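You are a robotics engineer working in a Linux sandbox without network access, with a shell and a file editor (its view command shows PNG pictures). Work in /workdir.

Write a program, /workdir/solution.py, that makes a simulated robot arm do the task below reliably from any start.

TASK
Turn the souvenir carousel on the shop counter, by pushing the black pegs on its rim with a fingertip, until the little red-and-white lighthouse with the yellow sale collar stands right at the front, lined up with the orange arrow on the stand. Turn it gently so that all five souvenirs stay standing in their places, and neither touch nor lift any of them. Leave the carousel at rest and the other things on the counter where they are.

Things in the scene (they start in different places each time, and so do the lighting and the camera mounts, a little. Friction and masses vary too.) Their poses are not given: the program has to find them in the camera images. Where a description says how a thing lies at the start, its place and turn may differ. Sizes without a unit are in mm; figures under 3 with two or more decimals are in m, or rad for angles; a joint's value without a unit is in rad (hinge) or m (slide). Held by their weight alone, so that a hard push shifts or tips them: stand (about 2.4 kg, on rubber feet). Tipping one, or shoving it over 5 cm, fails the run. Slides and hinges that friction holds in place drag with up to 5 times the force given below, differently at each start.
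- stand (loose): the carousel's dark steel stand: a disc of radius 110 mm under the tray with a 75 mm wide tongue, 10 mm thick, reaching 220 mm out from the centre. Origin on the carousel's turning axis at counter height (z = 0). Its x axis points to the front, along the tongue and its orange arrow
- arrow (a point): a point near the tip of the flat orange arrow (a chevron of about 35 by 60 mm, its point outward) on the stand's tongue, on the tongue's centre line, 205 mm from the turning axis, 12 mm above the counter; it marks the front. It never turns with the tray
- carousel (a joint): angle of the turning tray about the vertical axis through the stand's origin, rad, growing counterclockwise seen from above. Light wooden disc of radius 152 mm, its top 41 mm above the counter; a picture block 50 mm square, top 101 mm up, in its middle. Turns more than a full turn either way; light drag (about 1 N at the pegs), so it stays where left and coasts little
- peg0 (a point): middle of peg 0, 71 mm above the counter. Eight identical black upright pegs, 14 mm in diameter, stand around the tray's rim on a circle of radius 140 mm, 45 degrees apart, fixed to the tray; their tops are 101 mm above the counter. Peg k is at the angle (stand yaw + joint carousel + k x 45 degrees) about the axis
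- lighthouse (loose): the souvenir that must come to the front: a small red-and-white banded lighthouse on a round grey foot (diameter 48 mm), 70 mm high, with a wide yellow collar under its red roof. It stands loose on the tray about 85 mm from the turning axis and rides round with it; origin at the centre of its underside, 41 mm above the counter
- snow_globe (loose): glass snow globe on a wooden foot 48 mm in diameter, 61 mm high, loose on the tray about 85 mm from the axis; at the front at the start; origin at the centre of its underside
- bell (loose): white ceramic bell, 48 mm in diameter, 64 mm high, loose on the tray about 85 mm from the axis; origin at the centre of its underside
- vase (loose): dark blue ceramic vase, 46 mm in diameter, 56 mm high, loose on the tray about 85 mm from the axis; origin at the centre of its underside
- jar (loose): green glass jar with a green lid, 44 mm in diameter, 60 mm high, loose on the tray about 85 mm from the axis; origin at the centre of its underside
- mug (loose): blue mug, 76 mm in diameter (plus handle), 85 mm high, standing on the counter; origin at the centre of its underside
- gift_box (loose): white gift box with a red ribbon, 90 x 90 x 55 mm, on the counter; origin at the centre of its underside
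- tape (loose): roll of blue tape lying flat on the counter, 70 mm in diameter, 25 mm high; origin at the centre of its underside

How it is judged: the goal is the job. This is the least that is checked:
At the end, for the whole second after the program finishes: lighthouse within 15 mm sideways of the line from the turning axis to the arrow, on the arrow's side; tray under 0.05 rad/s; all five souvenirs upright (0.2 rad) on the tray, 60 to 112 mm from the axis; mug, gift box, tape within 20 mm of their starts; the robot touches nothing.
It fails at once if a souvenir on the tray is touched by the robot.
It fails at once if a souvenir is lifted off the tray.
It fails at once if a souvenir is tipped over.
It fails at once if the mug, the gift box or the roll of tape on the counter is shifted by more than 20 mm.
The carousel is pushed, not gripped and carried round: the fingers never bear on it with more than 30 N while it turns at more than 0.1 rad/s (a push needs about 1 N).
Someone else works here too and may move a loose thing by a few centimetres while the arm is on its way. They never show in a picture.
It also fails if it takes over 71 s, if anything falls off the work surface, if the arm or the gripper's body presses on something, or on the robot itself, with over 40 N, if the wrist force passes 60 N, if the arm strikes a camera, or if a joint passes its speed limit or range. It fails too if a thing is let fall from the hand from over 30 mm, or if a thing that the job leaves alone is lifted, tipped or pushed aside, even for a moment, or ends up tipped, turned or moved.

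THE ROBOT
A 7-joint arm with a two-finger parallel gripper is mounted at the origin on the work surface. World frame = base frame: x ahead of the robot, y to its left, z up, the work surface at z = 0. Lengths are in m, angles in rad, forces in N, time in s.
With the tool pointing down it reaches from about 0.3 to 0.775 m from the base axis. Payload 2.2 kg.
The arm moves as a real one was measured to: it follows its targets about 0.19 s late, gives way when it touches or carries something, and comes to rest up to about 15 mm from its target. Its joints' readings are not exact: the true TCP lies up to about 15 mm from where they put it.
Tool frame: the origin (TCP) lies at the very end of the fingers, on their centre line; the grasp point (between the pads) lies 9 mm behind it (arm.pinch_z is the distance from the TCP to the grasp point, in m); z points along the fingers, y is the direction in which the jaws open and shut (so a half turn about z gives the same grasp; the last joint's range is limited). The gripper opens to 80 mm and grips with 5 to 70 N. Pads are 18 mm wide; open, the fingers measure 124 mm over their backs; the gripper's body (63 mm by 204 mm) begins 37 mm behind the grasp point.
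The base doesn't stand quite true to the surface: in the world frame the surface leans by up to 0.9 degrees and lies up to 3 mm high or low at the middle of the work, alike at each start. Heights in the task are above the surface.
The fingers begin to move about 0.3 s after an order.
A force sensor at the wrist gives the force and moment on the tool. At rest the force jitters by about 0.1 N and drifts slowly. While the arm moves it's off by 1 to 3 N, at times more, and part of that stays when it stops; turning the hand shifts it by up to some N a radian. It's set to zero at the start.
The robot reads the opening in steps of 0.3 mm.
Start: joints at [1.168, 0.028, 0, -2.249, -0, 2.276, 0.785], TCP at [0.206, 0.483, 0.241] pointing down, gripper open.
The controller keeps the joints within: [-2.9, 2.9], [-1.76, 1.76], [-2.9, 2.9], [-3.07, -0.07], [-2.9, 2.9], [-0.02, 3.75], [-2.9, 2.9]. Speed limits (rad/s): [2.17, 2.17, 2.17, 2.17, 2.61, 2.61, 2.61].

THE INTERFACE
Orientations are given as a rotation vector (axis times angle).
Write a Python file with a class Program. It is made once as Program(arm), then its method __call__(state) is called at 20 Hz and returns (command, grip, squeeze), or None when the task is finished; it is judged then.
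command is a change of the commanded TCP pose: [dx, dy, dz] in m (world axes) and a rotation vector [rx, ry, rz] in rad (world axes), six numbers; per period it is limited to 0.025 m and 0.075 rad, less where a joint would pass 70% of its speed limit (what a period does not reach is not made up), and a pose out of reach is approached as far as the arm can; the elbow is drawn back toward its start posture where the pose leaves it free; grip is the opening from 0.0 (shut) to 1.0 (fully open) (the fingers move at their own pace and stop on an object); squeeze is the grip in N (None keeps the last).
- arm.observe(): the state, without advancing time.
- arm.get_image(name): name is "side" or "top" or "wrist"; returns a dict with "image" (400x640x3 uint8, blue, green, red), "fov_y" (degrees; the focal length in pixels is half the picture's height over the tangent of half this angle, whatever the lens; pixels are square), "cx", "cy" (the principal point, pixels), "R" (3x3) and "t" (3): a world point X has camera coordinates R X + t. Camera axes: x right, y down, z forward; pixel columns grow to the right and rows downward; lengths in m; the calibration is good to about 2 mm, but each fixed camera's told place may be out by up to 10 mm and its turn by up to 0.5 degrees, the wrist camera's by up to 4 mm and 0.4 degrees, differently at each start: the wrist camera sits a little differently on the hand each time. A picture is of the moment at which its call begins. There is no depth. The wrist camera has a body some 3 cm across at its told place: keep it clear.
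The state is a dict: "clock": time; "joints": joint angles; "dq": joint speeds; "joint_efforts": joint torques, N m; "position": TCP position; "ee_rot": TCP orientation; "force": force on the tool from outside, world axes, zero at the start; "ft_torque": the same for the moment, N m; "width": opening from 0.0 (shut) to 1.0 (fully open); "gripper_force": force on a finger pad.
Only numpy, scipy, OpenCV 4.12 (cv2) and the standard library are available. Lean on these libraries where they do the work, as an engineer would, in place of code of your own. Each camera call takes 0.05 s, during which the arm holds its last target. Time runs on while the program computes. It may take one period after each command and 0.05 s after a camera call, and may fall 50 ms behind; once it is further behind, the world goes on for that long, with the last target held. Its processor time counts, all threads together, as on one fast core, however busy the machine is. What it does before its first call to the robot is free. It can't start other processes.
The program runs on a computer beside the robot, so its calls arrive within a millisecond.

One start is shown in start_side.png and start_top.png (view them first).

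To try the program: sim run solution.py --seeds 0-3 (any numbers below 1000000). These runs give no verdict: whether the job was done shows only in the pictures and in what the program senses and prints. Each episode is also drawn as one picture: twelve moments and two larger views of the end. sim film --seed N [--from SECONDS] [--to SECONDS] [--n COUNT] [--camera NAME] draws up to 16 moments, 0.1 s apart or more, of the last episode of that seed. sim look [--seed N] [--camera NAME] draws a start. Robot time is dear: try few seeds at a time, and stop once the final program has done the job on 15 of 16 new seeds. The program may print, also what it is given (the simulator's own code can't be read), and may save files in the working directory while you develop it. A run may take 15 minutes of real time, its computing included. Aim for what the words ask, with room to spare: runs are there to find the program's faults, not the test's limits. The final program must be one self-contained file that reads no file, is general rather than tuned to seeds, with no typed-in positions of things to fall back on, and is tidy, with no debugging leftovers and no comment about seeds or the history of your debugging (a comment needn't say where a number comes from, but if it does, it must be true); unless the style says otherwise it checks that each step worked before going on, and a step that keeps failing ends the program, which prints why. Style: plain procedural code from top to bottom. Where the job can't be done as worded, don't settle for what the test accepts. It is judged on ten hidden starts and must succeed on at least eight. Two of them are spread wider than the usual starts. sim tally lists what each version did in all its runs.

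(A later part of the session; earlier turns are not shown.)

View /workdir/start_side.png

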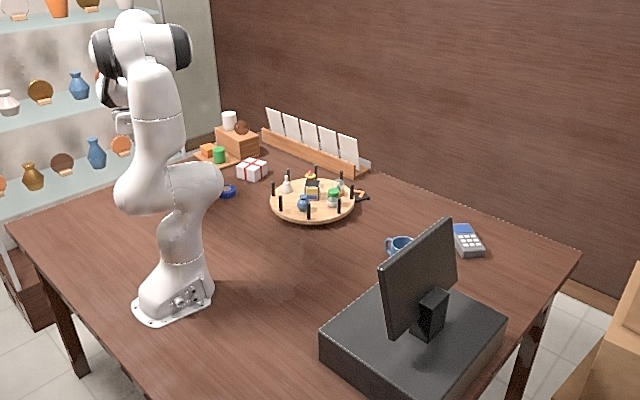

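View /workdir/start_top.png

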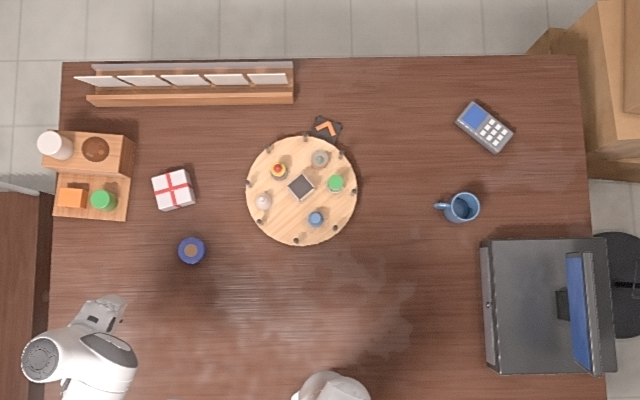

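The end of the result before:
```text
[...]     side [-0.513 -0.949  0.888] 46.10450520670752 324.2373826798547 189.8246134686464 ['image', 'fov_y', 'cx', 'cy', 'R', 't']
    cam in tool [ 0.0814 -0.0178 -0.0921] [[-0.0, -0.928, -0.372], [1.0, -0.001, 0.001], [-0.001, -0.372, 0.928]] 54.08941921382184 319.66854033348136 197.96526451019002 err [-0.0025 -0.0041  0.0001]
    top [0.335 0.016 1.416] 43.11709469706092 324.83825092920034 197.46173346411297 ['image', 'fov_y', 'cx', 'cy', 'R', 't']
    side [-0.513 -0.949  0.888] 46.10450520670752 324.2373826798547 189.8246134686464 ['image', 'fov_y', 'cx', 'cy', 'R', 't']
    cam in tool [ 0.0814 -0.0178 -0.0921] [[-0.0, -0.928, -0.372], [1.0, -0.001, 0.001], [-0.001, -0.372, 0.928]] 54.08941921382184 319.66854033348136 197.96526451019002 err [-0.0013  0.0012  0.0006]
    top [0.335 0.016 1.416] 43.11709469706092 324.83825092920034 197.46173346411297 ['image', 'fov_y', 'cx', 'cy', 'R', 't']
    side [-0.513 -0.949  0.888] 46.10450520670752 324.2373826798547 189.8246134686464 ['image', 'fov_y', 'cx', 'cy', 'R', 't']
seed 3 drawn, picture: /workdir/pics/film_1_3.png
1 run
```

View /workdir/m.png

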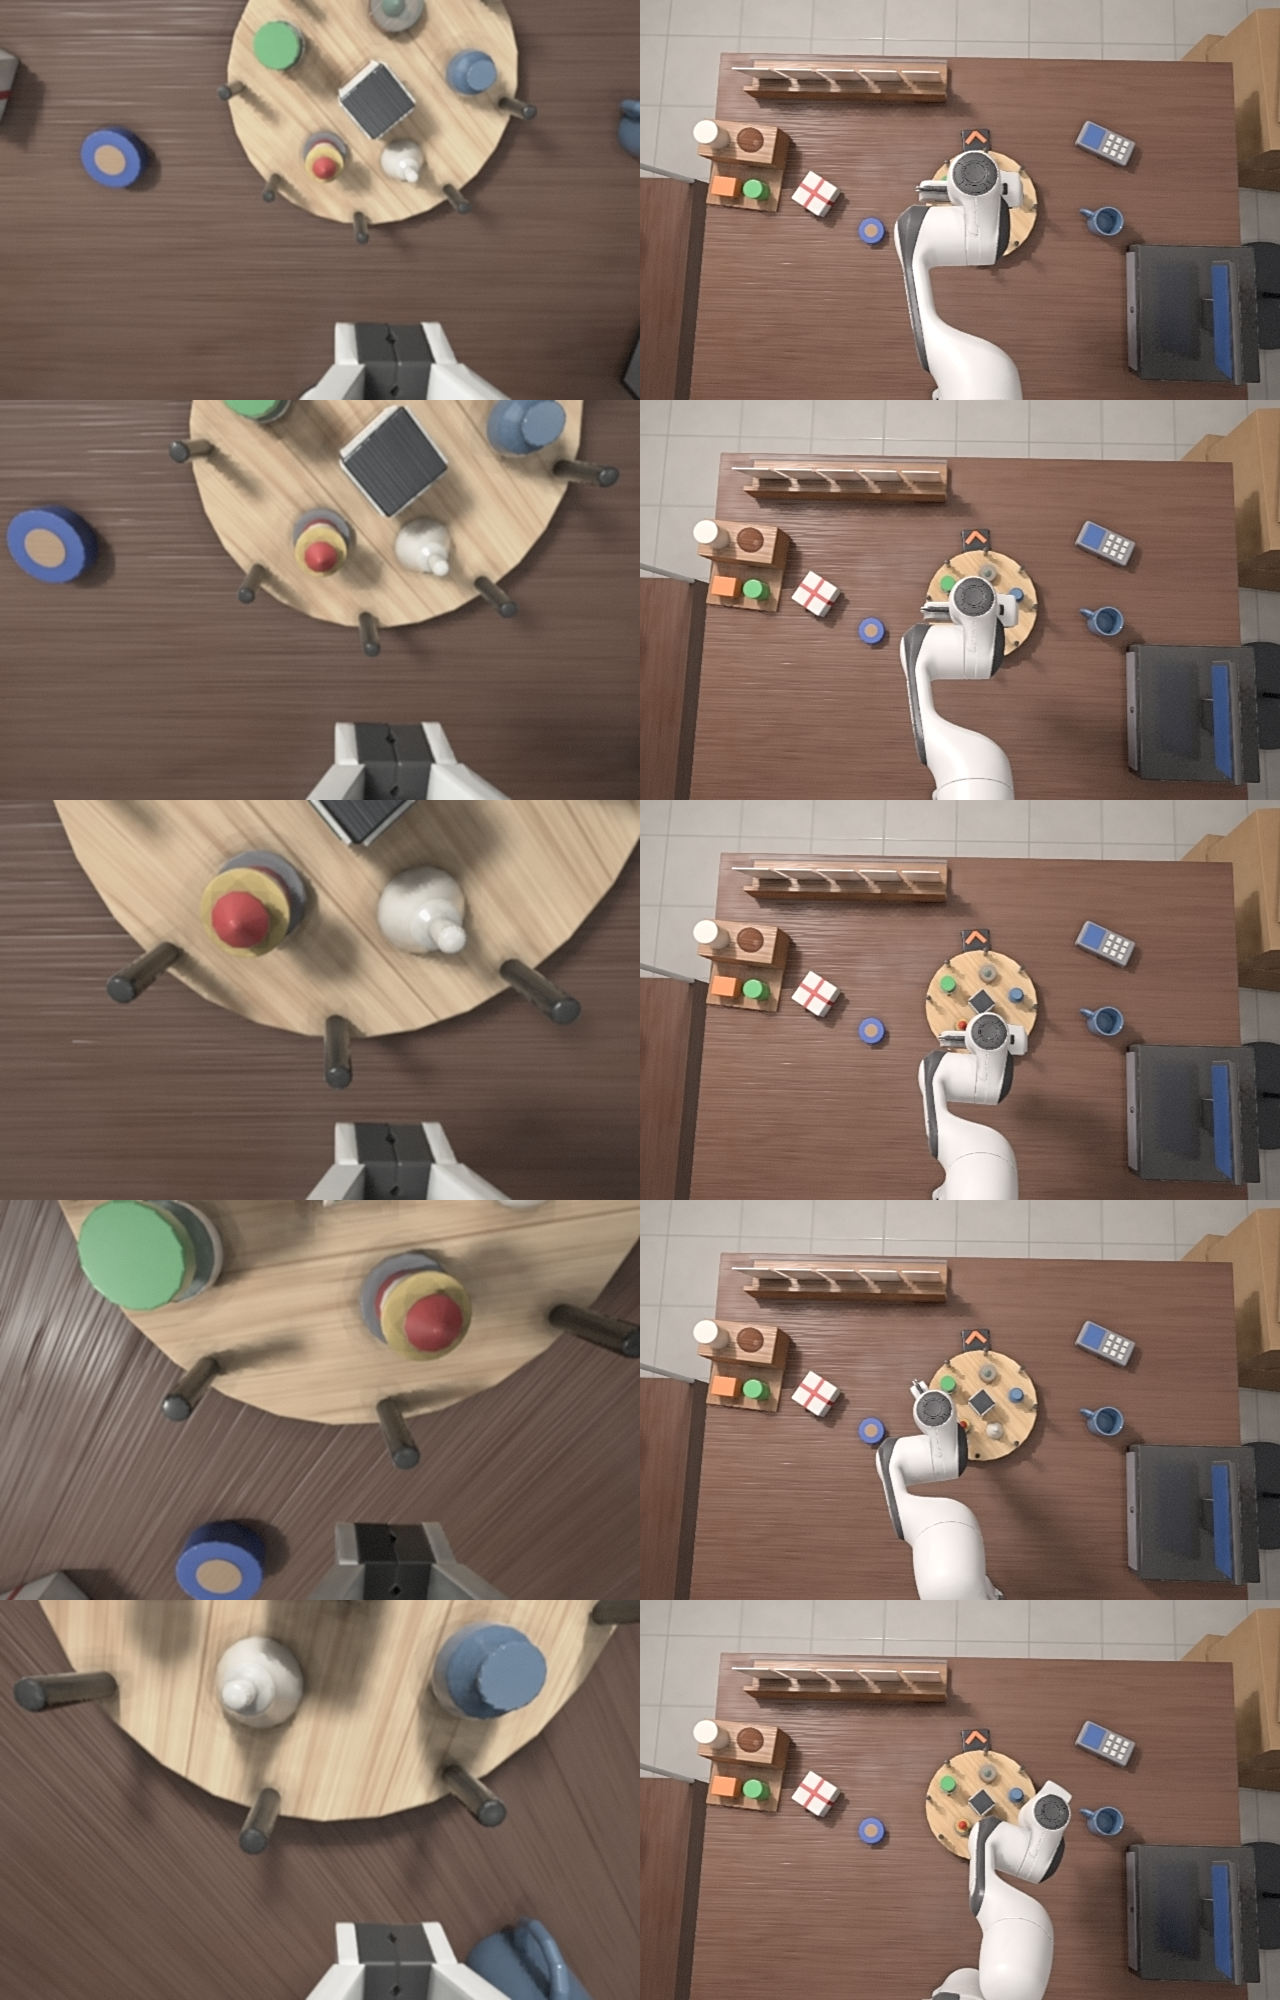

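```bash
cd /workdir; cat > dev/a.py <<'E'
import pickle,cv2,numpy as np
from scipy.spatial.transform import Rotation as Rot
log,sh=pickle.load(open('dev/probe.pkl','rb'))
for i in range(4,len(log),6):
    st,p,r=log[i]
    print(round(st['clock'],2),(p*1e3).round(),((st['position']-log[i-4][1])*1e3).round(1),np.degrees((Rot.from_rotvec(st['ee_rot'])*Rot.from_rotvec(log[i-4][2]).inv()).as_rotvec()).round(1),st['force'].round(1),round(st['width'],3))
t=sh[0][2]['image'];w=[i['image'] for n,s,i in sh if n=='wrist'][3]
cv2.imwrite('m.png',np.hstack([cv2.resize(t[115:275,260:420],None,fx=5,fy=5,interpolation=cv2.INTER_CUBIC),cv2.resize(w[200:400,290:490],None,fx=4,fy=4,interpolation=cv2.INTER_CUBIC)]))
E
python3 dev/a.py
```

View /workdir/m.png

```text
0.35 [209. 479. 243.] [ 0.2 -0.1  0. ] [-0. -0. -0.] [-0.2  0.1 -0. ] 0.999
0.65 [222. 456. 250.] [ 3.4  4.8 -2.6] [-0.  -0.   0.3] [-0.3  0.4 -0.3] 0.805
0.95 [243. 419. 260.] [ 8.   7.8 -4.6] [ 0.2 -0.1  0.5] [ 0.   0.3 -0.4] 0.434
1.25 [271. 370. 274.] [ 9.5  7.5 -3.8] [0.4 0.3 0.4] [-0.4  0.   0. ] 0.06
1.55 [303. 313. 291.] [10.9  5.9 -2.9] [0.4 0.4 0.3] [ 0.3 -0.9 -0.5] 0.006
1.85 [337. 252. 308.] [11.6  3.6 -1.9] [0.5 0.4 0.3] [-0.1 -1.  -0. ] 0.006
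2.15 [372. 190. 326.] [10.8  1.3 -1.5] [0.6 0.2 0.4] [-0.4 -0.   0.4] 0.006
2.45 [406. 131. 342.] [ 6.2 -1.2 -4.5] [ 0.9 -0.1  0.4] [-0.3 -0.8 -0.1] 0.006
2.75 [435.  79. 357.] [ 2.  -1.5 -2. ] [ 1.2 -0.6  0.3] [ 0.4 -0.5 -0.2] 0.006
3.05 [459.  38. 369.] [-1.4 -1.5  0. ] [ 1.1 -1.2  0.2] [-0.3 -0.9 -0.1] 0.006
3.35 [474.  10. 377.] [-1.6 -1.7 -0.9] [ 0.3 -1.3  0.3] [-0.  -0.7 -0.5] 0.006
3.65 [480.   0. 380.] [-0.8 -3.4 -1.9] [-0.5 -1.3  0.3] [ 0.2 -1.1 -0.1] 0.006
3.95 [480.   0. 380.] [ 0.3 -2.4 -2.4] [-0.7 -1.2  0.1] [ 0.2 -0.2 -0.3] 0.006
4.25 [480.   0. 380.] [ 0.3 -1.6 -2.3] [-0.8 -1.1 -0.2] [-0.1  0.  -0.3] 0.006
4.55 [480.   0. 380.] [ 0.2 -1.7 -2.2] [-0.9 -1.1 -0.3] [-0.2 -0.3 -0.1] 0.006
4.85 [480.   0. 380.] [ 0.1 -1.8 -2.2] [-0.9 -1.1 -0.3] [-0.3 -0.2 -0.3] 0.006
5.3 [477.   0. 370.] [ 0.5 -2.  -1.7] [-0.9 -1.  -0.3] [-0.2 -0.2 -0.3] 0.006
5.6 [469.   0. 345.] [ 0.5 -2.2  1.8] [-1.1  0.4 -0.3] [ 0.2 -0.5 -0. ] 0.006
5.9 [461.   0. 315.] [ 1.  -2.2  1.1] [-1.1  0.7 -0.3] [-0.6  0.  -0.3] 0.006
6.2 [453.   0. 290.] [ 0.8 -2.1  0.9] [-1.   0.8 -0.2] [-0.1 -0.9 -0.2] 0.006
6.5 [450.   0. 280.] [ 0.1 -2.1  1.7] [-1.   0.8 -0.2] [-0.2 -0.2 -0.4] 0.006
6.8 [450.   0. 280.] [-0.4 -2.1  2.2] [-1.   0.9 -0.2] [-0.  -0.5  0. ] 0.006
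7.1 [450.   0. 280.] [-0.3 -2.1  2.4] [-1.   0.8 -0.2] [-0.1 -0.1  0. ] 0.006
7.4 [450.   0. 280.] [-0.3 -2.1  2.5] [-1.   0.8 -0.2] [ 0.  -0.3 -0.2] 0.006
7.7 [450.   0. 280.] [-0.3 -2.1  2.6] [-1.   0.8 -0.2] [-0.1 -0.4 -0. ] 0.006
8.15 [445.  -3. 269.] [-0.2 -2.3  2.3] [-1.   0.8 -0.2] [ 0.2 -0.4  0.1] 0.006
8.45 [432. -11. 241.] [ 0.5 -2.2  1.9] [-0.9  0.7 -0.2] [ 0.1 -0.4 -0.1] 0.006
8.75 [418. -19. 209.] [ 0.7 -1.4  0.8] [-0.8  0.7 -0.2] [-0.  -0.2 -0.5] 0.006
9.05 [405. -27. 181.] [ 0.4 -0.3  1. ] [-0.7  0.7 -0.2] [ 0.   0.2 -0.9] 0.006
9.35 [400. -30. 170.] [0.2 0.5 1.7] [-0.7  0.8 -0.1] [-0.5 -0.4 -0.6] 0.006
9.65 [400. -30. 170.] [ 0.2 -0.2  2. ] [-0.6  0.9 -0.2] [ 0.1 -0.5 -0.4] 0.006
9.95 [400. -30. 170.] [ 0.2 -1.   2. ] [-0.6  0.9 -0.2] [ 0.1 -0.5 -0. ] 0.006
10.25 [400. -30. 170.] [ 0.2 -1.3  2. ] [-0.7  0.9 -0.1] [-0.1 -0.3 -0.3] 0.006
10.55 [400. -30. 170.] [ 0.2 -1.3  2. ] [-0.7  0.9 -0.1] [-0.  -0.3 -0.2] 0.006
11.0 [403. -23. 170.] [-0.  -1.1  2.1] [-0.5  0.8  0.1] [ 0.4 -0.5 -0.3] 0.006
11.3 [411.  -6. 170.] [-3.3 -1.5  2. ] [-0.4  0.6  0.7] [-0.3 -0.9 -1. ] 0.006
11.6 [421.  17. 170.] [-5.1 -2.2  2.5] [-0.6  0.4  0.8] [-0.1 -0.7 -0.4] 0.006
11.9 [432.  41. 170.] [-4.7 -4.6  2.6] [-0.7  0.2  0.9] [ 0.4 -0.6 -0. ] 0.006
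12.2 [442.  63. 170.] [-4.1 -4.8  2.1] [-0.7 -0.   1.1] [-0.6 -0.7 -0.1] 0.006
12.5 [449.  77. 170.] [-3.5 -5.1  1.5] [-0.5 -0.2  1.3] [ 0.2 -0.5 -0.1] 0.006
12.8 [450.  80. 170.] [-2.8 -5.3  0.6] [-0.4 -0.3  1.5] [-0.2 -0.5 -0.2] 0.006
13.1 [450.  80. 170.] [-2.5 -4.1  0. ] [-0.3 -0.2  1.1] [-0.3 -0.5 -0.3] 0.006
13.4 [450.  80. 170.] [-2.5 -4.2  0.1] [-0.3 -0.2  1. ] [-0.2 -0.5 -0.3] 0.006
13.7 [450.  80. 170.] [-2.5 -4.1  0.1] [-0.3 -0.2  1. ] [-0.1 -0.5 -0.4] 0.006
14.15 [450.  79. 170.] [-2.5 -4.   0.1] [-0.3 -0.2  1. ] [-0.2 -0.4 -0.5] 0.006
14.45 [450.  69. 170.] [-2.2 -2.9  0.1] [-0.3 -0.2  0.3] [-0.4 -0.  -0.6] 0.006
14.75 [450.  48. 170.] [-0.2 -1.9  0.1] [-0.2 -0.2  0.1] [-0.3  0.3 -0.3] 0.006
15.05 [450.  20. 170.] [ 2.2 -0.3  0.1] [-0.2 -0.2  0. ] [-0.7 -1.  -0.4] 0.006
15.35 [450. -12. 170.] [ 3.8 -1.   0.1] [-0.1 -0.2 -0.1] [ 0.1 -0.  -0.6] 0.006
15.65 [450. -46. 170.] [ 3.2 -1.3  0.1] [-0.  -0.2 -0.3] [1.1 0.1 0.3] 0.006
15.95 [450. -80. 170.] [ 0.1 -0.8  0.1] [-0.  -0.2 -0.4] [ 0.4 -0.3 -0.3] 0.006
16.25 [ 450. -110.  170.] [-2.4  0.3  1.2] [-0.  -0.4 -0.5] [ 0.2 -0.4  0.4] 0.006
16.55 [ 450. -133.  170.] [-2.3  0.9  1.6] [-0.2 -0.6 -0.6] [ 0.2 -0.4 -0.5] 0.006
16.85 [ 450. -147.  170.] [-1.8  1.4  1.2] [-0.4 -0.7 -0.7] [ 0.2 -0.  -0.8] 0.006
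17.15 [ 450. -150.  170.] [-1.7  0.9  0.8] [-0.5 -0.7 -0.9] [ 0.3 -0.1 -0.3] 0.006
17.45 [ 450. -150.  170.] [-1.4  0.9  0.6] [-0.5 -0.7 -0.5] [ 0.2  0.  -0.3] 0.006
17.75 [ 450. -150.  170.] [-1.3  1.2  0.6] [-0.5 -0.7 -0.4] [ 0.1 -0.  -0.3] 0.006
18.05 [ 450. -150.  170.] [-1.3  1.1  0.6] [-0.5 -0.7 -0.4] [ 0.   0.1 -0.3] 0.006
```

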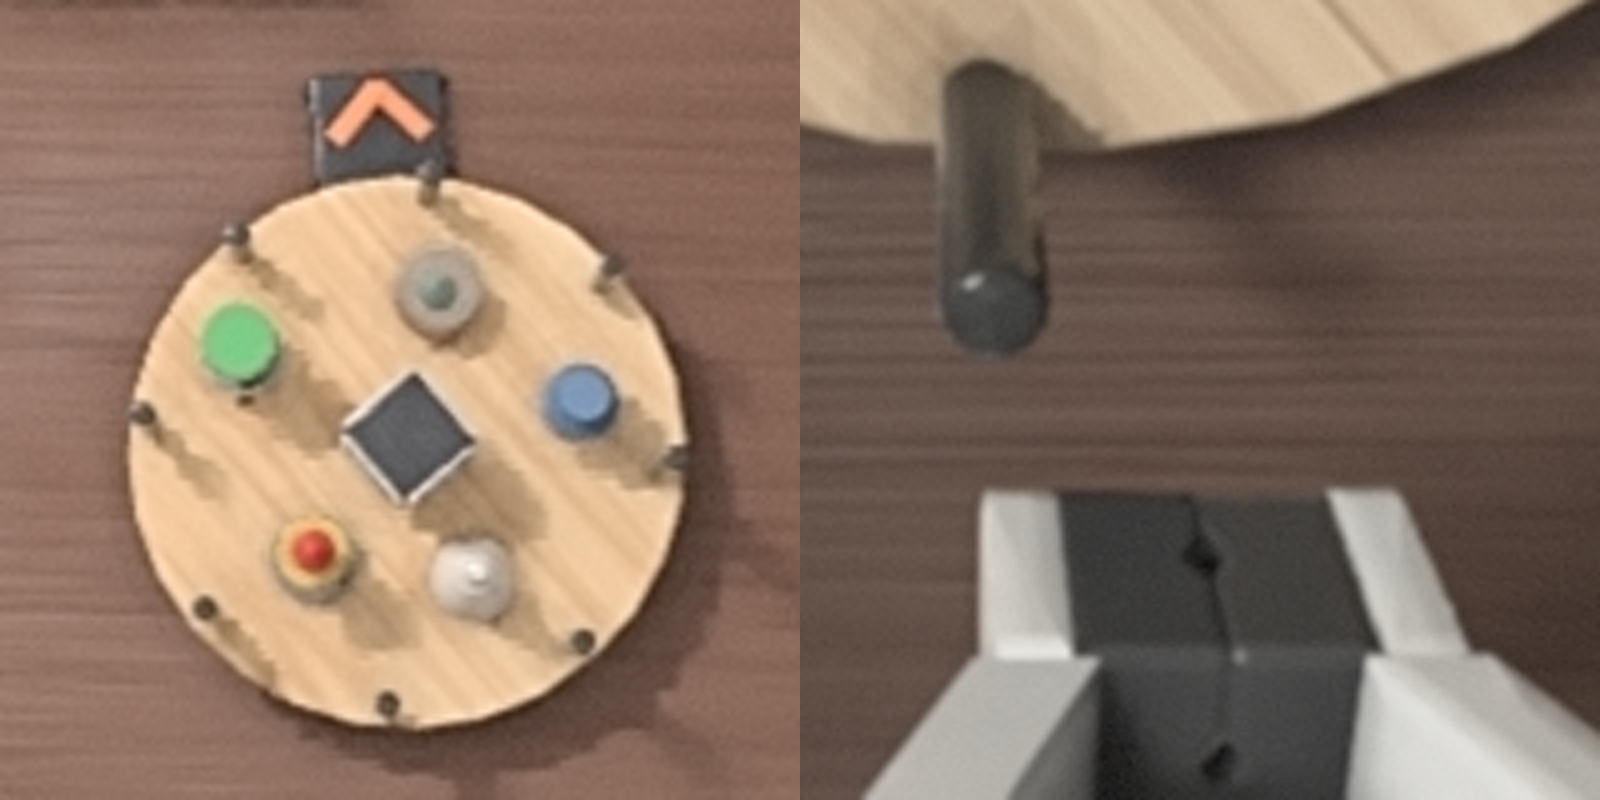

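```bash
cd /workdir; cat > solution.py <<'E'
"""Turn the souvenir carousel by its pegs until the lighthouse stands at the arrow.

The top camera tells how far the tray has to turn. The wrist camera tells where the
tray and its pegs are relative to the hand. The shut fingers go down between two pegs
on the robot's side and push one of them along its circle, in short legs with a look
after each. Then the hand withdraws and the top camera checks the result.
"""
import cv2
import numpy as np
from scipy.optimize import least_squares
from scipy.spatial.transform import Rotation

# The carousel (m, rad); heights are above the counter.
TRAY_RADIUS, TRAY_TOP = 0.152, 0.041
PEG_CIRCLE, PEG_RADIUS, PEG_HEIGHT, PEG_PITCH = 0.140, 0.007, 0.060, np.pi / 4
ARROW_TOP, ROOF_HEIGHT = 0.012, 0.102

# Heights of the fingertips above the tray's top.
PUSH_LEVEL, HOVER_LEVEL, TRAVEL_LEVEL, SURVEY_LEVEL = 0.040, 0.085, 0.170, 0.260

PERIOD, ARM_LAG = 0.05, 0.19
TRAVEL_SPEED, NEAR_SPEED, PUSH_SPEED = 0.22, 0.07, 0.045
CONTACT_GAP = 0.023             # from the fingers' centre line to the axis of a pushed peg
LANDING_ANGLE = np.radians(20)  # how far behind its peg the hand comes down
LEG_ANGLE = np.radians(35)      # longest push between two looks
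AIM_TOLERANCE = np.radians(2.5)
FORCE_LIMIT = 14.0
LAST_ROUND_START = 48.0
SQUEEZE = 15.0


class Failure(Exception):
    """A step did not work."""


def wrap(angle, period=2 * np.pi):
    return (angle + period / 2) % period - period / 2


def bearing(vector):
    return np.arctan2(vector[1], vector[0])


def around(centre, angle, radial, sideways=0.0, up=0.0):
    """World points at offsets from a centre, in a frame turned by an angle. Broadcasts."""
    cos, sin = np.cos(angle), np.sin(angle)
    offsets = np.broadcast_arrays(radial * cos - sideways * sin, radial * sin + sideways * cos, up)
    return centre + np.stack(offsets, axis=-1)


# ---------------------------------------------------------------- vision
# A tray is given by the world position of the middle of its top face.

def colours_at(view, points):
    """Blue, green and red at a 2-D array of world points; NaN outside the picture."""
    image = view["image"].astype(np.float32)
    focal = image.shape[0] / 2 / np.tan(np.radians(view["fov_y"]) / 2)
    local = points @ np.transpose(view["R"]) + view["t"]
    pixels = focal * local[..., :2] / np.maximum(local[..., 2:], 1e-3) + (view["cx"], view["cy"])
    colours = cv2.remap(image, pixels.astype(np.float32), None, cv2.INTER_LINEAR,
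                        borderValue=(np.nan,) * 3)
    return np.moveaxis(colours, -1, 0)


def plan_view(view, centre, half_size, step):
    """World points and colours of a level square about a centre."""
    ticks = np.arange(-round(half_size / step), round(half_size / step) + 1) * step
    points = around(centre, 0.0, ticks[None, :], ticks[:, None])
    return points, colours_at(view, points)


def search_tray(view, guess, reach):
    """The place within reach of a guess that best shows a yellowish disc of the tray's size."""
    step = 0.003
    points, (blue, green, _) = plan_view(view, guess, reach + TRAY_RADIUS, step)
    yellow = cv2.GaussianBlur(green - blue, (5, 5), 1.0)
    slope = np.nan_to_num(np.dstack(np.gradient(yellow)))
    slope /= np.linalg.norm(slope, axis=2, keepdims=True) + 2.0
    size = round(TRAY_RADIUS / step) + 2
    offsets = np.dstack(np.mgrid[-size:size + 1, -size:size + 1]) * step
    radius = np.linalg.norm(offsets, axis=2, keepdims=True)
    ring = -offsets / TRAY_RADIUS * (np.abs(radius - TRAY_RADIUS) < 1.5 * step)
    score = cv2.matchTemplate(slope.astype(np.float32), ring.astype(np.float32), cv2.TM_CCORR)
    column, row = cv2.minMaxLoc(score)[3]
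    return points[row + size, column + size]


def rim_points(view, tray, band):
    """Points within a band about the expected rim where light wood gives way to darkness."""
    step, span = 0.0005, 6
    radii = TRAY_RADIUS + np.arange(-band - span * step, band + span * step, step)
    points = around(tray, np.radians(np.arange(360))[:, None], radii[None, :])
    blue, green, _ = colours_at(view, points)
    inside, outside = np.s_[:, :-2 * span], np.s_[:, 2 * span:]
    yellow = green - blue
    is_rim = (green[inside] > 1.25 * green[outside]) & (yellow[inside] > yellow[outside] + 8)
    fall = green[:, span - 2:-span - 2] - green[:, span + 2:-span + 2]
    fall = np.where(is_rim, fall, 0.0)
    seen = fall.max(axis=1) > 8
    return points[seen, fall[seen].argmax(axis=1) + span]


def find_tray(view, guess, reach, fit_height=False):
    """Fit the tray to its rim; its height, if asked for, follows from its apparent size."""
    camera = -np.transpose(view["R"]) @ view["t"]
    tray = search_tray(view, guess, reach)
    for band in (0.012, 0.006, 0.004):
        rim = rim_points(view, tray, band)[:, :2]
        if len(rim) < 40:
            raise Failure("the tray's rim is not in sight")

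        def misfit(circle):
            radius = circle[2] if fit_height else TRAY_RADIUS
            return np.linalg.norm(rim - circle[:2], axis=1) - radius

        fit = least_squares(misfit, [*tray[:2], TRAY_RADIUS], loss="cauchy", f_scale=0.001)
        tray = np.array([*fit.x[:2], tray[2]])
        if fit_height:
            tray = camera + (tray - camera) * TRAY_RADIUS / fit.x[2]
    if np.sum(np.abs(fit.fun) < 0.002) < max(40, 0.6 * len(rim)):
        raise Failure("the edge found is not the tray's rim")
    if abs(tray[2] - TRAY_TOP) > 0.03:
        raise Failure("the tray seems to be at the wrong height")
    return tray


def find_pegs(view, tray):
    """The angle of one peg: the turn at which the ring of pegs best covers dark stripes."""
    turns = np.radians(np.arange(0, 45, 0.25))
    angles = (turns[:, None] + PEG_PITCH * np.arange(8)).reshape(-1, 1)
    heights = np.linspace(0.002, PEG_HEIGHT - 0.002, 12)

    def red_at(sideways):
        return np.log(colours_at(view, around(tray, angles, PEG_CIRCLE, sideways, heights))[2] + 10)

    contrast = [red_at(side * 1.5 * PEG_RADIUS) - red_at(side * 0.6 * PEG_RADIUS) for side in (-1, 1)]
    contrast = np.minimum(*contrast).reshape(len(turns), -1)
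    score = np.nansum(contrast, axis=1) / np.maximum(np.isfinite(contrast).sum(axis=1), 12)
    if score.max() < 0.1:
        raise Failure("the pegs are not in sight")
    weights = np.maximum(score - 0.5 * score.max(), 0)
    return np.angle(np.sum(weights * np.exp(8j * turns))) / 8


def find_arrow(view, tray):
    """The direction from the axis to the orange chevron on the dark tongue."""
    angles = np.radians(np.arange(-180, 180, 0.25))[:, None]
    sideways = np.linspace(-0.022, 0.022, 23)
    ridge = 0.207 - np.abs(sideways)

    def along(radial):
        return colours_at(view, around(tray, angles, radial, sideways, ARROW_TOP - TRAY_TOP))

    blue, _, red = along(ridge)
    beside = np.maximum(along(ridge + 0.013)[2], along(ridge - 0.015)[2])
    score = np.nan_to_num(np.mean(red - blue + red - 2 * beside, axis=1))
    if score.max() < 40:
        raise Failure("the arrow is not in sight")
    weights = np.maximum(score - 0.6 * score.max(), 0)
    return np.angle(np.sum(weights * np.exp(1j * angles[:, 0])))


def find_lighthouse(view, tray):
    """The offset from the axis of the red roof that has a yellow collar round it."""
    centre = tray + (0, 0, ROOF_HEIGHT - TRAY_TOP)
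    points, (blue, green, red) = plan_view(view, centre, 0.135, 0.001)
    distance = np.linalg.norm(points - centre, axis=2)
    roof = (red > 1.7 * green) & (red > 1.7 * blue) & (red > 70) & (distance > 0.04) & (distance < 0.13)
    collar = (green > 1.5 * blue) & (green > 0.65 * red) & (red > green)
    count, labels = cv2.connectedComponents(roof.astype(np.uint8))
    for blob in sorted((labels == label for label in range(1, count)), key=np.sum, reverse=True):
        border = cv2.dilate(blob.astype(np.uint8), np.ones((13, 13), np.uint8)).astype(bool) & ~blob
        if blob.sum() > 120 and collar[border].mean() > 0.1:
            return points[blob].mean(axis=0) - centre
    raise Failure("the lighthouse is not in sight")
E
cat > dev/b.py <<'E'
import pickle,cv2,numpy as np,sys,time
sys.path.insert(0,'.')
from solution import *
log,sh=pickle.load(open('dev/probe.pkl','rb'))
top=sh[0][2]
t0=time.time();T=find_tray(top,np.array([.52,0,.041]),.35);print(T,time.time()-t0,find_tray(top,T,.05,True))
print(np.degrees(find_pegs(top,T)));a=find_arrow(top,T);L=find_lighthouse(top,T);print(np.degrees(a),L,np.degrees(bearing(L)))
g=np.arange(-50,50,.2)*1e-3
im=np.moveaxis(colours_at(top,around(T,a,.19+g[None,:],g[:,None],-.029)),0,-1).astype(np.uint8).copy()
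for s in np.linspace(-.022,.022,23):
  for d in (0,.013,-.015): cv2.circle(im,(int((.207-abs(s)+d-.14)*5000),int((s+.05)*5000)),2,(0,255,0))
cv2.imwrite('m.png',im)
for n,st,v in sh[3:]:
  if n=='wrist':
    t0=time.time();A=find_tray(v,T,.07,True);B=find_tray(v,np.r_[T[:2],.041],.07)
    print((A*1e3).round(1),(B*1e3).round(1),np.degrees([find_pegs(v,A),find_pegs(v,B)]).round(1),time.time()-t0)
  if n=='top':
    try:
      A=find_tray(v,T,.07);print('   top',(A*1e3).round(1),np.degrees(find_arrow(v,A)),np.degrees(bearing(find_lighthouse(v,A))))
    except Failure as e: print('   top',e)
E
python3 dev/b.py
```

View /workdir/m.png

```text
[ 0.51111235 -0.03265896  0.041     ] 0.10621237754821777 [ 0.5109624  -0.032664    0.04179277]
-3.529816728908734
Traceback (most recent call last):
  File "/workdir/dev/b.py", line 7, in <module>
    print(np.degrees(find_pegs(top,T)));a=find_arrow(top,T);L=find_lighthouse(top,T);print(np.degrees(a),L,np.degrees(bearing(L)))
                                                              ~~~~~~~~~~~~~~~^^^^^^^
  File "/workdir/solution.py", line 175, in find_lighthouse
    raise Failure("the lighthouse is not in sight")
solution.Failure: the lighthouse is not in sight
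```

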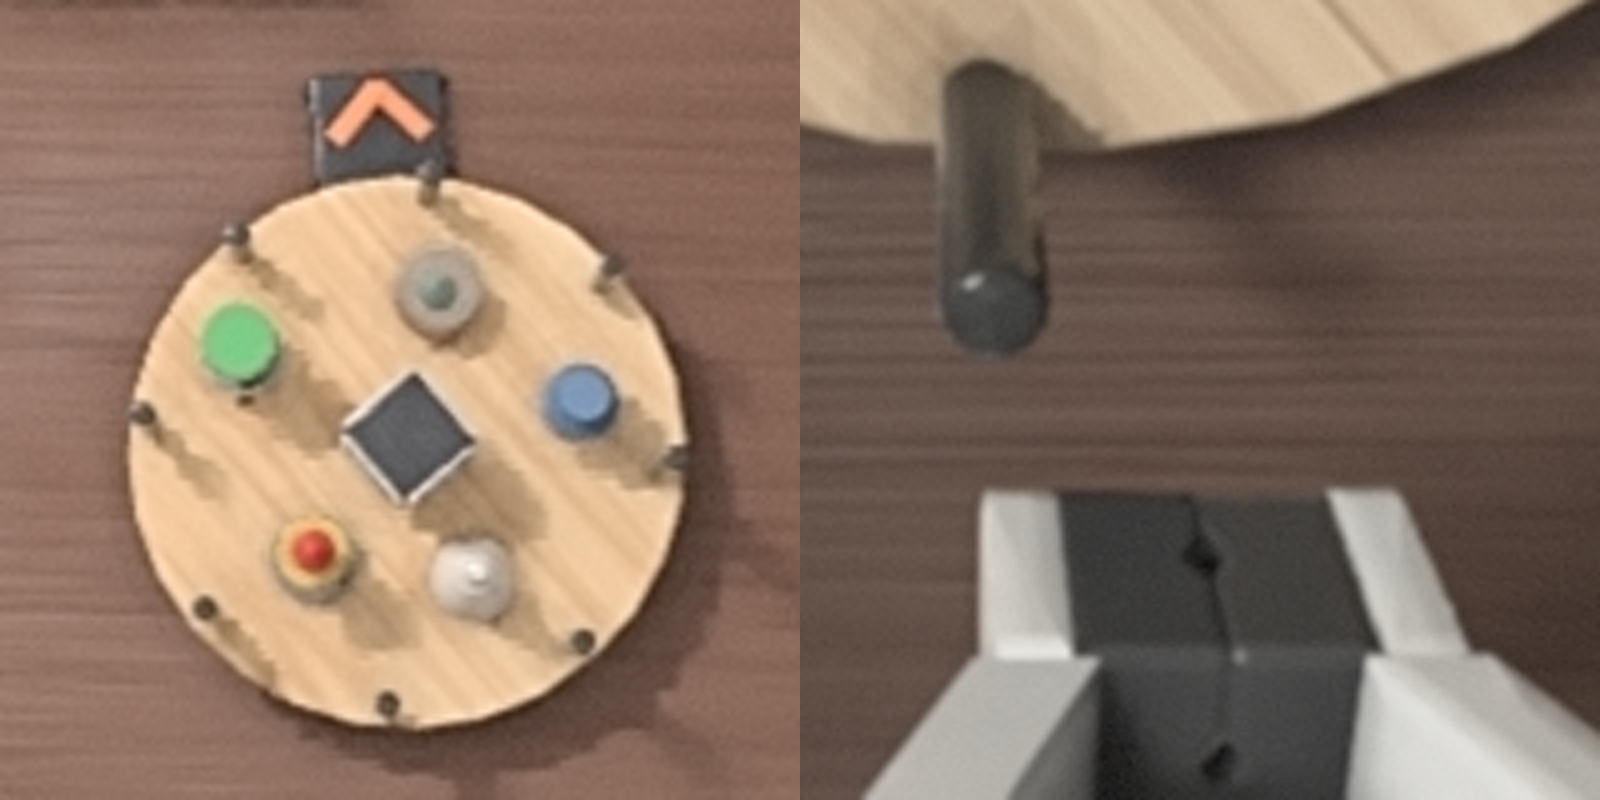

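```bash
cd /workdir; python3 -c "
import pickle,cv2,numpy as np
np.set_printoptions(linewidth=200)
log,sh=pickle.load(open('dev/probe.pkl','rb'))
t=sh[0][2]['image']
print(t[225,312:334].T);print(t[215:236,322].T)
print(t[137,322:348].T)
"
```

```text
[[145 144 122 131 132 120  91  67  74  85  78  52  42  31  44 104 130 121 101  91  96 122]
 [184 183 163 178 183 170 134  99  96  99  89  63  57  56  79 147 175 162 137 122 127 156]
 [220 217 197 214 227 229 214 199 212 223 212 180 161 144 149 200 214 192 163 149 156 188]]
[[140 133 135 134 130 126  74  68  83  92  78  59  50  45  72 122 132 120 102 104 101]
 [183 178 184 187 184 175 113  95 100 103  89  72  70  77 113 170 178 158 132 129 127]
 [221 216 223 230 237 244 203 205 223 230 212 186 170 159 176 216 212 184 154 151 152]]
[[105 104  92  78  64  57 104 141 140 134 139 115  57   9  29  83 127 137 138 137 135 111  71  51  67  76]
 [109 106  94  82  73  74 129 173 177 174 176 148  85  33  53 110 159 173 176 175 169 139  92  65  75  82]
 [124 117 105  98  99 113 183 240 253 252 251 215 143  87 106 169 226 246 253 251 239 200 139  99  99 100]]
```

```bash
cd /workdir; python3 - <<'E'
s=open('solution.py').read()
i=s.index('def find_lighthouse')
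s=s[:i]+'''def find_lighthouse(view, tray):
    """The offset from the axis of the lighthouse's roof, the only red among the souvenirs."""
    centre = tray + (0, 0, ROOF_HEIGHT - TRAY_TOP)
    points, (_, green, red) = plan_view(view, centre, 0.125, 0.001)
    distance = np.linalg.norm(points - centre, axis=2)
    redness = np.nan_to_num((red - green) / (red + green + 40)) * ((distance > 0.045) & (distance < 0.125))
    _, peak, _, (column, row) = cv2.minMaxLoc(cv2.GaussianBlur(redness, (0, 0), 4))
    if peak < 0.18:
        raise Failure("the lighthouse is not in sight")
    roof = (np.linalg.norm(points - points[row, column], axis=2) < 0.02) & (redness > 0.65 * peak)
    return points[roof].mean(axis=0) - centre
'''
open('solution.py','w').write(s)
E
python3 dev/b.py
```

View /workdir/m.png

```text
[ 0.51111235 -0.03265896  0.041     ] 0.10256457328796387 [ 0.5109624  -0.032664    0.04179277]
-3.529816728908734
5.642585101636971 [-6.32462462e-02  4.96696697e-02  6.93889390e-17] 141.8561121530747
[517.3 -45.3  45.4] [515.3 -46.7  41. ] [-3.1 -3.7] 0.08445501327514648
   top the lighthouse is not in sight
[517.9 -40.5  46. ] [514.9 -41.3  41. ] [-3.2 -3.4] 0.08244514465332031
   top the lighthouse is not in sight
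[516.7 -34.2  43.9] [514.7 -34.1  41. ] [-2.5 -3.1] 0.08481836318969727
   top the arrow is not in sight
[519.3 -33.1  45.1] [517.9 -31.1  41. ] [-2.  -2.4] 0.08614253997802734
   top [511.2 -32.8  41. ] 5.685022129019649 142.0405914090637
[513.6 -35.9  41.3] [513.6 -36.1  41. ] [-3.1 -3.2] 0.08523201942443848
   top [511.1 -32.6  41. ] 5.658413313547449 142.08748705389962
```

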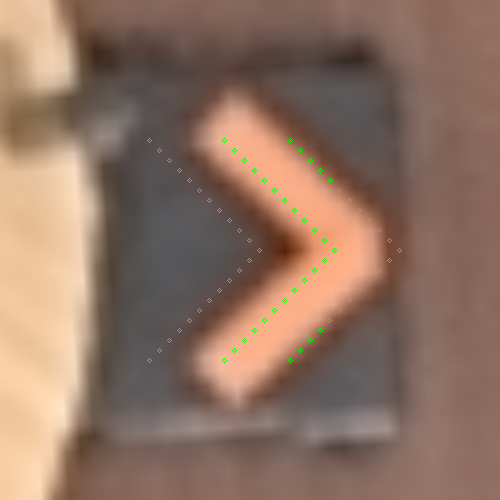

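```bash
cd /workdir; python3 - <<'E'
s=open('solution.py').read()
s=s.replace('''import cv2
import numpy''','''from collections import deque
from types import SimpleNamespace

import cv2
import numpy''')
a=s.index('# Heights of the fingertips'); b=s.index('class Failure')
s=s[:a]+'''# Heights of the fingertips above the tray's top.
PUSH_LEVEL, HOVER_LEVEL, TRAVEL_LEVEL = 0.040, 0.090, 0.190

CONTACT_GAP = 0.023             # from the fingers' centre line to the axis of a pushed peg
STAND_OFF = np.radians(12)      # how far short of its peg the hand comes down
LONGEST_LEG = np.radians(30)    # between two looks; a peg left behind must not pass for the next
LONGEST_STROKE = np.radians(160)
STROKE_BIAS = 0.25              # keeps the last joint clear of its nearer limit
AIM_TOLERANCE = np.radians(2.5)

PERIOD, LAG_PERIODS = 0.05, 4
TRAVEL_SPEED, NEAR_SPEED, PUSH_SPEED, TOUCH_SPEED = 0.22, 0.08, 0.045, 0.025  # mean, m/s
YAW_SPEED = 0.75
FREE_FORCE, PUSH_FORCE, SQUEEZE = 8.0, 14.0, 15.0
DEADLINE, MAX_ROUNDS = 69.0, 4


'''+s[b:]
s=s.replace('''ridge = 0.207 -''','''ridge = 0.210 -''').replace('''    beside = np.maximum(along(ridge + 0.013)[2], along(ridge - 0.015)[2])
    score = np.nan_to_num(np.mean(red - blue + red - 2 * beside, axis=1))''','''    beside = np.maximum(along(ridge + 0.017)[2], along(ridge - 0.017)[2])
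    score = np.nan_to_num(np.mean(np.minimum(red - blue, red - beside), axis=1))''').replace("score.max() < 40","score.max() < 25")
s+='''

# ---------------------------------------------------------------- motion
# A pose is (x, y, z, yaw) of the hand pointing down. Steps are generators of commands.

def pointing_down(yaw):
    return Rotation.from_euler("xz", [np.pi, yaw])


def pose_error(robot, pose):
    """The shift and the turn from where the hand is to a pose."""
    turn = pointing_down(pose[3]) * Rotation.from_rotvec(robot.state["ee_rot"]).inv()
    return pose[:3] - robot.state["position"], turn.as_rotvec()


def command(robot, pose):
    """Advance to a pose, and work off part of the arm's error, allowing for its lag."""
    shift, turn = pose_error(robot, robot.trail[0])
    change = pose - robot.trail[-1]
    robot.trail.append(pose)
    return np.r_[change[:3] + 0.08 * shift, (0, 0, change[3]) + 0.02 * turn], 0.0, SQUEEZE


def follow(robot, path, speed, force_limit=FREE_FORCE, settle=True):
    """Blend smoothly from the present pose into path(0..1), and follow it to its end."""
    start, end = robot.trail[-1], path(1.0)
    offset = start - path(0.0)
    duration = max(np.linalg.norm((end - start)[:3]) / speed, abs((end - start)[3]) / YAW_SPEED, 0.4)
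    moving = int(np.ceil(duration / PERIOD))
    force_at_start = np.array(robot.state["force"])
    for tick in range(1, moving + 50):
        share = (1 - np.cos(np.pi * min(tick / moving, 1.0))) / 2
        yield command(robot, path(share) + (1 - share) * offset)
        force = np.linalg.norm(robot.state["force"] - force_at_start)
        if force > force_limit:
            raise Failure(f"the hand met a force of {force:.0f} N")
        if tick >= moving and not settle:
            return
        shift, turn = map(np.linalg.norm, pose_error(robot, end))
        if tick >= moving + 8 and shift < 0.003 and turn < 0.06:
            return
    if shift > 0.006 or turn > 0.06:
        raise Failure(f"the hand stopped {shift * 1000:.0f} mm and {turn:.2f} rad from its target")


def move_to(robot, pose, speed, **options):
    yield from follow(robot, lambda share: pose, speed, **options)


def pushing_pose(tray, angle, direction, level, radius=PEG_CIRCLE):
    """The pose with a finger's back flat against a peg at an angle, the camera over the tray."""
    return np.r_[around(tray, angle, radius, -direction * CONTACT_GAP, level), angle - np.pi]


def sweep(robot, tray, start, end, direction, speed):
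    """Carry the fingers along the peg circle from one angle to another."""
    def path(share):
        return pushing_pose(tray, start + share * (end - start), direction, PUSH_LEVEL)

    yield from follow(robot, path, speed, PUSH_FORCE)


# ---------------------------------------------------------------- the job

def keep_trying(robot, look):
    """The result of a look, which is repeated on a new picture if it fails."""
    for tries_left in (2, 1, 0):
        try:
            return look()
        except Failure:
            if not tries_left:
                raise
        yield command(robot, robot.trail[-1])


def look_from_above(robot):
    """The tray, the angle of one peg and the turn that brings the lighthouse to the arrow."""
    def look():
        view = robot.arm.get_image("top")
        middle_of_reach = np.array([0.54, 0.0, TRAY_TOP])
        tray = find_tray(view, middle_of_reach, 0.36)
        turn = wrap(find_arrow(view, tray) - bearing(find_lighthouse(view, tray)))
        return tray, find_pegs(view, tray), turn

    return (yield from keep_trying(robot, look))


def look_from_hand(robot, tray, peg, reach, fit_height):
    """The tray and the angle of the peg nearest to the expected one, as the hand sees them."""
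    def look():
        view = robot.arm.get_image("wrist")
        seen = find_tray(view, tray, reach, fit_height)
        return seen, peg + wrap(find_pegs(view, seen) - peg, PEG_PITCH)

    return (yield from keep_trying(robot, look))


def land_behind_peg(robot, tray, peg, direction):
    """Lower the fingers into the gap behind a peg, once the carousel is seen to stay put."""
    survey = pushing_pose(tray, peg - direction * STAND_OFF, direction, TRAVEL_LEVEL, PEG_CIRCLE / 2)
    yield from move_to(robot, survey, TRAVEL_SPEED)
    tray, peg = yield from look_from_hand(robot, tray, peg, 0.09, True)
    for _ in range(4):
        hover = pushing_pose(tray, peg - direction * STAND_OFF, direction, HOVER_LEVEL)
        yield from move_to(robot, hover, NEAR_SPEED)
        tray, peg = yield from look_from_hand(robot, tray, peg, 0.06, True)
        landing = pushing_pose(tray, peg - direction * STAND_OFF, direction, PUSH_LEVEL)
        if np.linalg.norm((landing - hover)[:2]) < 0.006:
            yield from move_to(robot, landing, PUSH_SPEED)
            return tray, peg
    raise Failure("the carousel is seen in a different place each time")


def push_peg(robot, tray, peg, turn):
    """Push a peg through a turn, checking after each leg that it is still at the finger."""
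    direction, goal = np.sign(turn), peg + turn
    margin = np.radians(3)
    hand = peg - direction * STAND_OFF
    leg, speed = STAND_OFF - margin + min(abs(turn), 2 * margin), TOUCH_SPEED
    for _ in range(12):
        yield from sweep(robot, tray, hand, hand + direction * leg, direction, speed)
        hand += direction * leg
        seen, peg = yield from look_from_hand(robot, tray, hand, 0.03, False)
        if np.linalg.norm(seen - tray) > 0.015:
            raise Failure("the carousel shifted during the push")
        if abs(peg - hand) > np.radians(8):
            raise Failure("the peg did not follow the finger")
        tray, remaining = seen, direction * (goal - peg)
        if remaining < np.radians(0.6):
            yield from sweep(robot, tray, hand, hand - direction * 2 * margin, direction, PUSH_SPEED)
            return
        if remaining > 2 * margin:
            leg, speed = min(remaining - margin, LONGEST_LEG), PUSH_SPEED
        else:
            leg, speed = remaining, TOUCH_SPEED
    raise Failure("the tray does not turn far enough")


def withdraw(robot, tray):
    """Rise straight up, then move aside, out of the top camera's view of the carousel."""
    x, y, _, yaw = robot.trail[-1]
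    height = TRAY_TOP + TRAVEL_LEVEL
    yield from move_to(robot, np.array([x, y, height, yaw]), 1.5 * NEAR_SPEED,
                       force_limit=2 * PUSH_FORCE, settle=False)
    aside = bearing(tray) + 0.7
    yield from move_to(robot, np.r_[around(0.0, aside, 0.40, up=height), aside], TRAVEL_SPEED)


def turn_carousel(robot):
    """Look, push and withdraw until the lighthouse is seen at the arrow."""
    for rounds_done in range(MAX_ROUNDS + 1):
        tray, peg, turn = yield from look_from_above(robot)
        report = f"the lighthouse is {np.degrees(turn):+.1f} degrees from the arrow"
        if abs(turn) < AIM_TOLERANCE:
            print(f"Done: {report}.")
            return
        turn = np.clip(turn, -LONGEST_STROKE, LONGEST_STROKE)
        if rounds_done == MAX_ROUNDS or robot.state["clock"] + 18 + 5 * abs(turn) > DEADLINE:
            raise Failure(f"no time for another push; {report}")
        print(f"Pushing: {report}.")
        start = bearing(tray) + np.pi + STROKE_BIAS - turn / 2
        peg = start + wrap(peg - start, PEG_PITCH)
        try:
            tray, peg = yield from land_behind_peg(robot, tray, peg, np.sign(turn))
            yield from push_peg(robot, tray, peg, turn)
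        except Failure as failure:
            print(f"Push broken off: {failure}.")
        yield from withdraw(robot, tray)


class Program:
    def __init__(self, arm):
        state = arm.observe()
        yaw = bearing(Rotation.from_rotvec(state["ee_rot"]).apply([1, 0, 0]))
        trail = deque([np.r_[state["position"], yaw]] * LAG_PERIODS, maxlen=LAG_PERIODS)
        self.robot = SimpleNamespace(arm=arm, state=state, trail=trail)
        self.steps = turn_carousel(self.robot)

    def __call__(self, state):
        self.robot.state = state
        try:
            return next(self.steps, None)
        except Failure as failure:
            print(f"Stopped: {failure}.")
            return None
'''
open('solution.py','w').write(s)
E
cat > dev/tail.py <<'E'

import pickle,os
_P=Program;_lh=look_from_hand
def look_from_hand(robot,tray,peg,reach,fh):
    r=yield from _lh(robot,tray,peg,reach,fh)
    s=robot.state
    print(f"  t={s['clock']:.1f} tray",(r[0]*1e3).round(1),f"peg {np.degrees(r[1]):.1f} exp {np.degrees(peg):.1f} F",s['force'].round(1),'err',(pose_error(robot,robot.trail[-1])[0]*1e3).round(1),'q7 %.2f'%s['joints'][6])
    SHOTS[-1][2]['fit']=r
    return r
SHOTS=[];LOG=[]
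class _A:
    def __init__(s,a): s.a=a
    def observe(s): return s.a.observe()
    def get_image(s,n):
        v=dict(s.a.get_image(n));SHOTS.append((n,LOG[-1][0],v));return v
class Program(_P):
    def __init__(s,arm): super().__init__(_A(arm))
    def __call__(s,st):
        LOG.append((st,np.array(s.robot.trail)))
        r=super().__call__(st)
        if r is None:
            k=len([f for f in os.listdir('/workdir/dev') if f.startswith('ep')])
            f='/workdir/dev/ep%d_%d.pkl'%(k,int(SHOTS[0][2]['cx']*1000)%1000);print(f)
            pickle.dump((LOG,SHOTS),open(f,'wb'))
        return r
E
python3 dev/b.py | head -3; cat solution.py dev/tail.py > dev/run.py; sim run dev/run.py --seeds 0-1
```

```text
[ 0.51111235 -0.03265896  0.041     ] 0.08663558959960938 [ 0.5109624  -0.032664    0.04179277]
-3.529816728908734
5.574010540039928 [-6.32462462e-02  4.96696697e-02  6.93889390e-17] 141.8561121530747
seed 0: ran (32.26 s, 0.36 s of it while the program computed)
  peaks (forces smoothed over 0.04 s; joint_speed as a share of its limit): {'wrist_N': 0.89, 'joint_speed': 0.62}
  printed:
    Pushing: the lighthouse is -147.1 degrees from the arrow.
    Push broken off: the pegs are not in sight.
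    Pushing: the lighthouse is -147.3 degrees from the arrow.
    Push broken off: the pegs are not in sight.
    Pushing: the lighthouse is -147.4 degrees from the arrow.
    Push broken off: the pegs are not in sight.
    Pushing: the lighthouse is -147.5 degrees from the arrow.
    Push broken off: the pegs are not in sight.
    Stopped: no time for another push; the lighthouse is -147.4 degrees from the arrow.
    /workdir/dev/ep0_838.pkl
seed 1: ran (48.96 s, 0.16 s of it while the program computed)
  peaks (forces smoothed over 0.04 s; joint_speed as a share of its limit): {'wrist_N': 12.01, 'joint_speed': 0.49}
  printed:
    Pushing: the lighthouse is -89.3 degrees from the arrow.
      t=4.6 tray [480.  150.7  39.1] peg 277.9 exp 279.0 F [ 0.5  0.6 -0.1] err [-2.8 -0.9 -0.1] q7 -0.94
      t=9.0 tray [474.  155.   38.7] peg 279.1 exp 277.9 F [ 0.1  0.7 -0. ] err [-3.4 -0.6 -0. ] q7 -1.12
      t=9.8 tray [474.6 155.   38.6] peg 279.0 exp 279.1 F [0.3 0.7 0.2] err [ 0.2 -0.7 -0.2] q7 -1.12
      t=13.3 tray [473.6 157.7  38.6] peg 277.1 exp 276.0 F [ 4.2  0.2 -1.1] err [-2.1  1.3 -0.4] q7 -0.88
    Push broken off: the hand met a force of 14 N.
    Pushing: the lighthouse is -56.1 degrees from the arrow.
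      t=24.7 tray [477.9 153.4  39.4] peg 245.2 exp 246.0 F [ 0.4  0.3 -0.3] err [-2.9 -0.1  0.3] q7 -0.34
      t=27.9 tray [473.2 159.6  39.7] peg 246.2 exp 245.2 F [ 0.2  0.3 -0.1] err [-0.4  0.   2.9] q7 -0.56
      t=29.1 tray [473.5 158.8  38.8] peg 246.0 exp 246.2 F [ 0.5  0.4 -0.3] err [-2.9 -0.4 -0.1] q7 -0.56
      t=32.6 tray [473.2 162.1  38.8] peg 244.2 exp 243.0 F [ 3.3 -0.6 -0.8] err [-2.3  0.5 -0.9] q7 -0.28
      t=36.7 tray [473.8 166.3  38.8] peg 212.9 exp 213.0 F [-0.2 -3.  -0.8] err [ 2.9 -0.6  0.1] q7 0.40
      t=40.4 tray [474.6 168.4  38.8] peg 191.5 exp 193.1 F [-0.9 -0.2  0. ] err [-2.  -1.1 -1.6] q7 0.90
      t=41.2 tray [474.5 168.8  38.8] peg 191.6 exp 191.6 F [-0.6 -0.2  0.1] err [-0.5  1.6 -1. ] q7 0.92
      t=42.2 tray [474.7 168.9  38.8] peg 190.4 exp 189.9 F [ 0.1 -3.4  0.8] err [-0.6  2.5 -0.9] q7 0.96
    Done: the lighthouse is +0.3 degrees from the arrow.
    /workdir/dev/ep1_838.pkl
seed 0 drawn, picture: /workdir/pics/film_3_0.png
seed 1 drawn, picture: /workdir/pics/film_3_1.png
2 run
```

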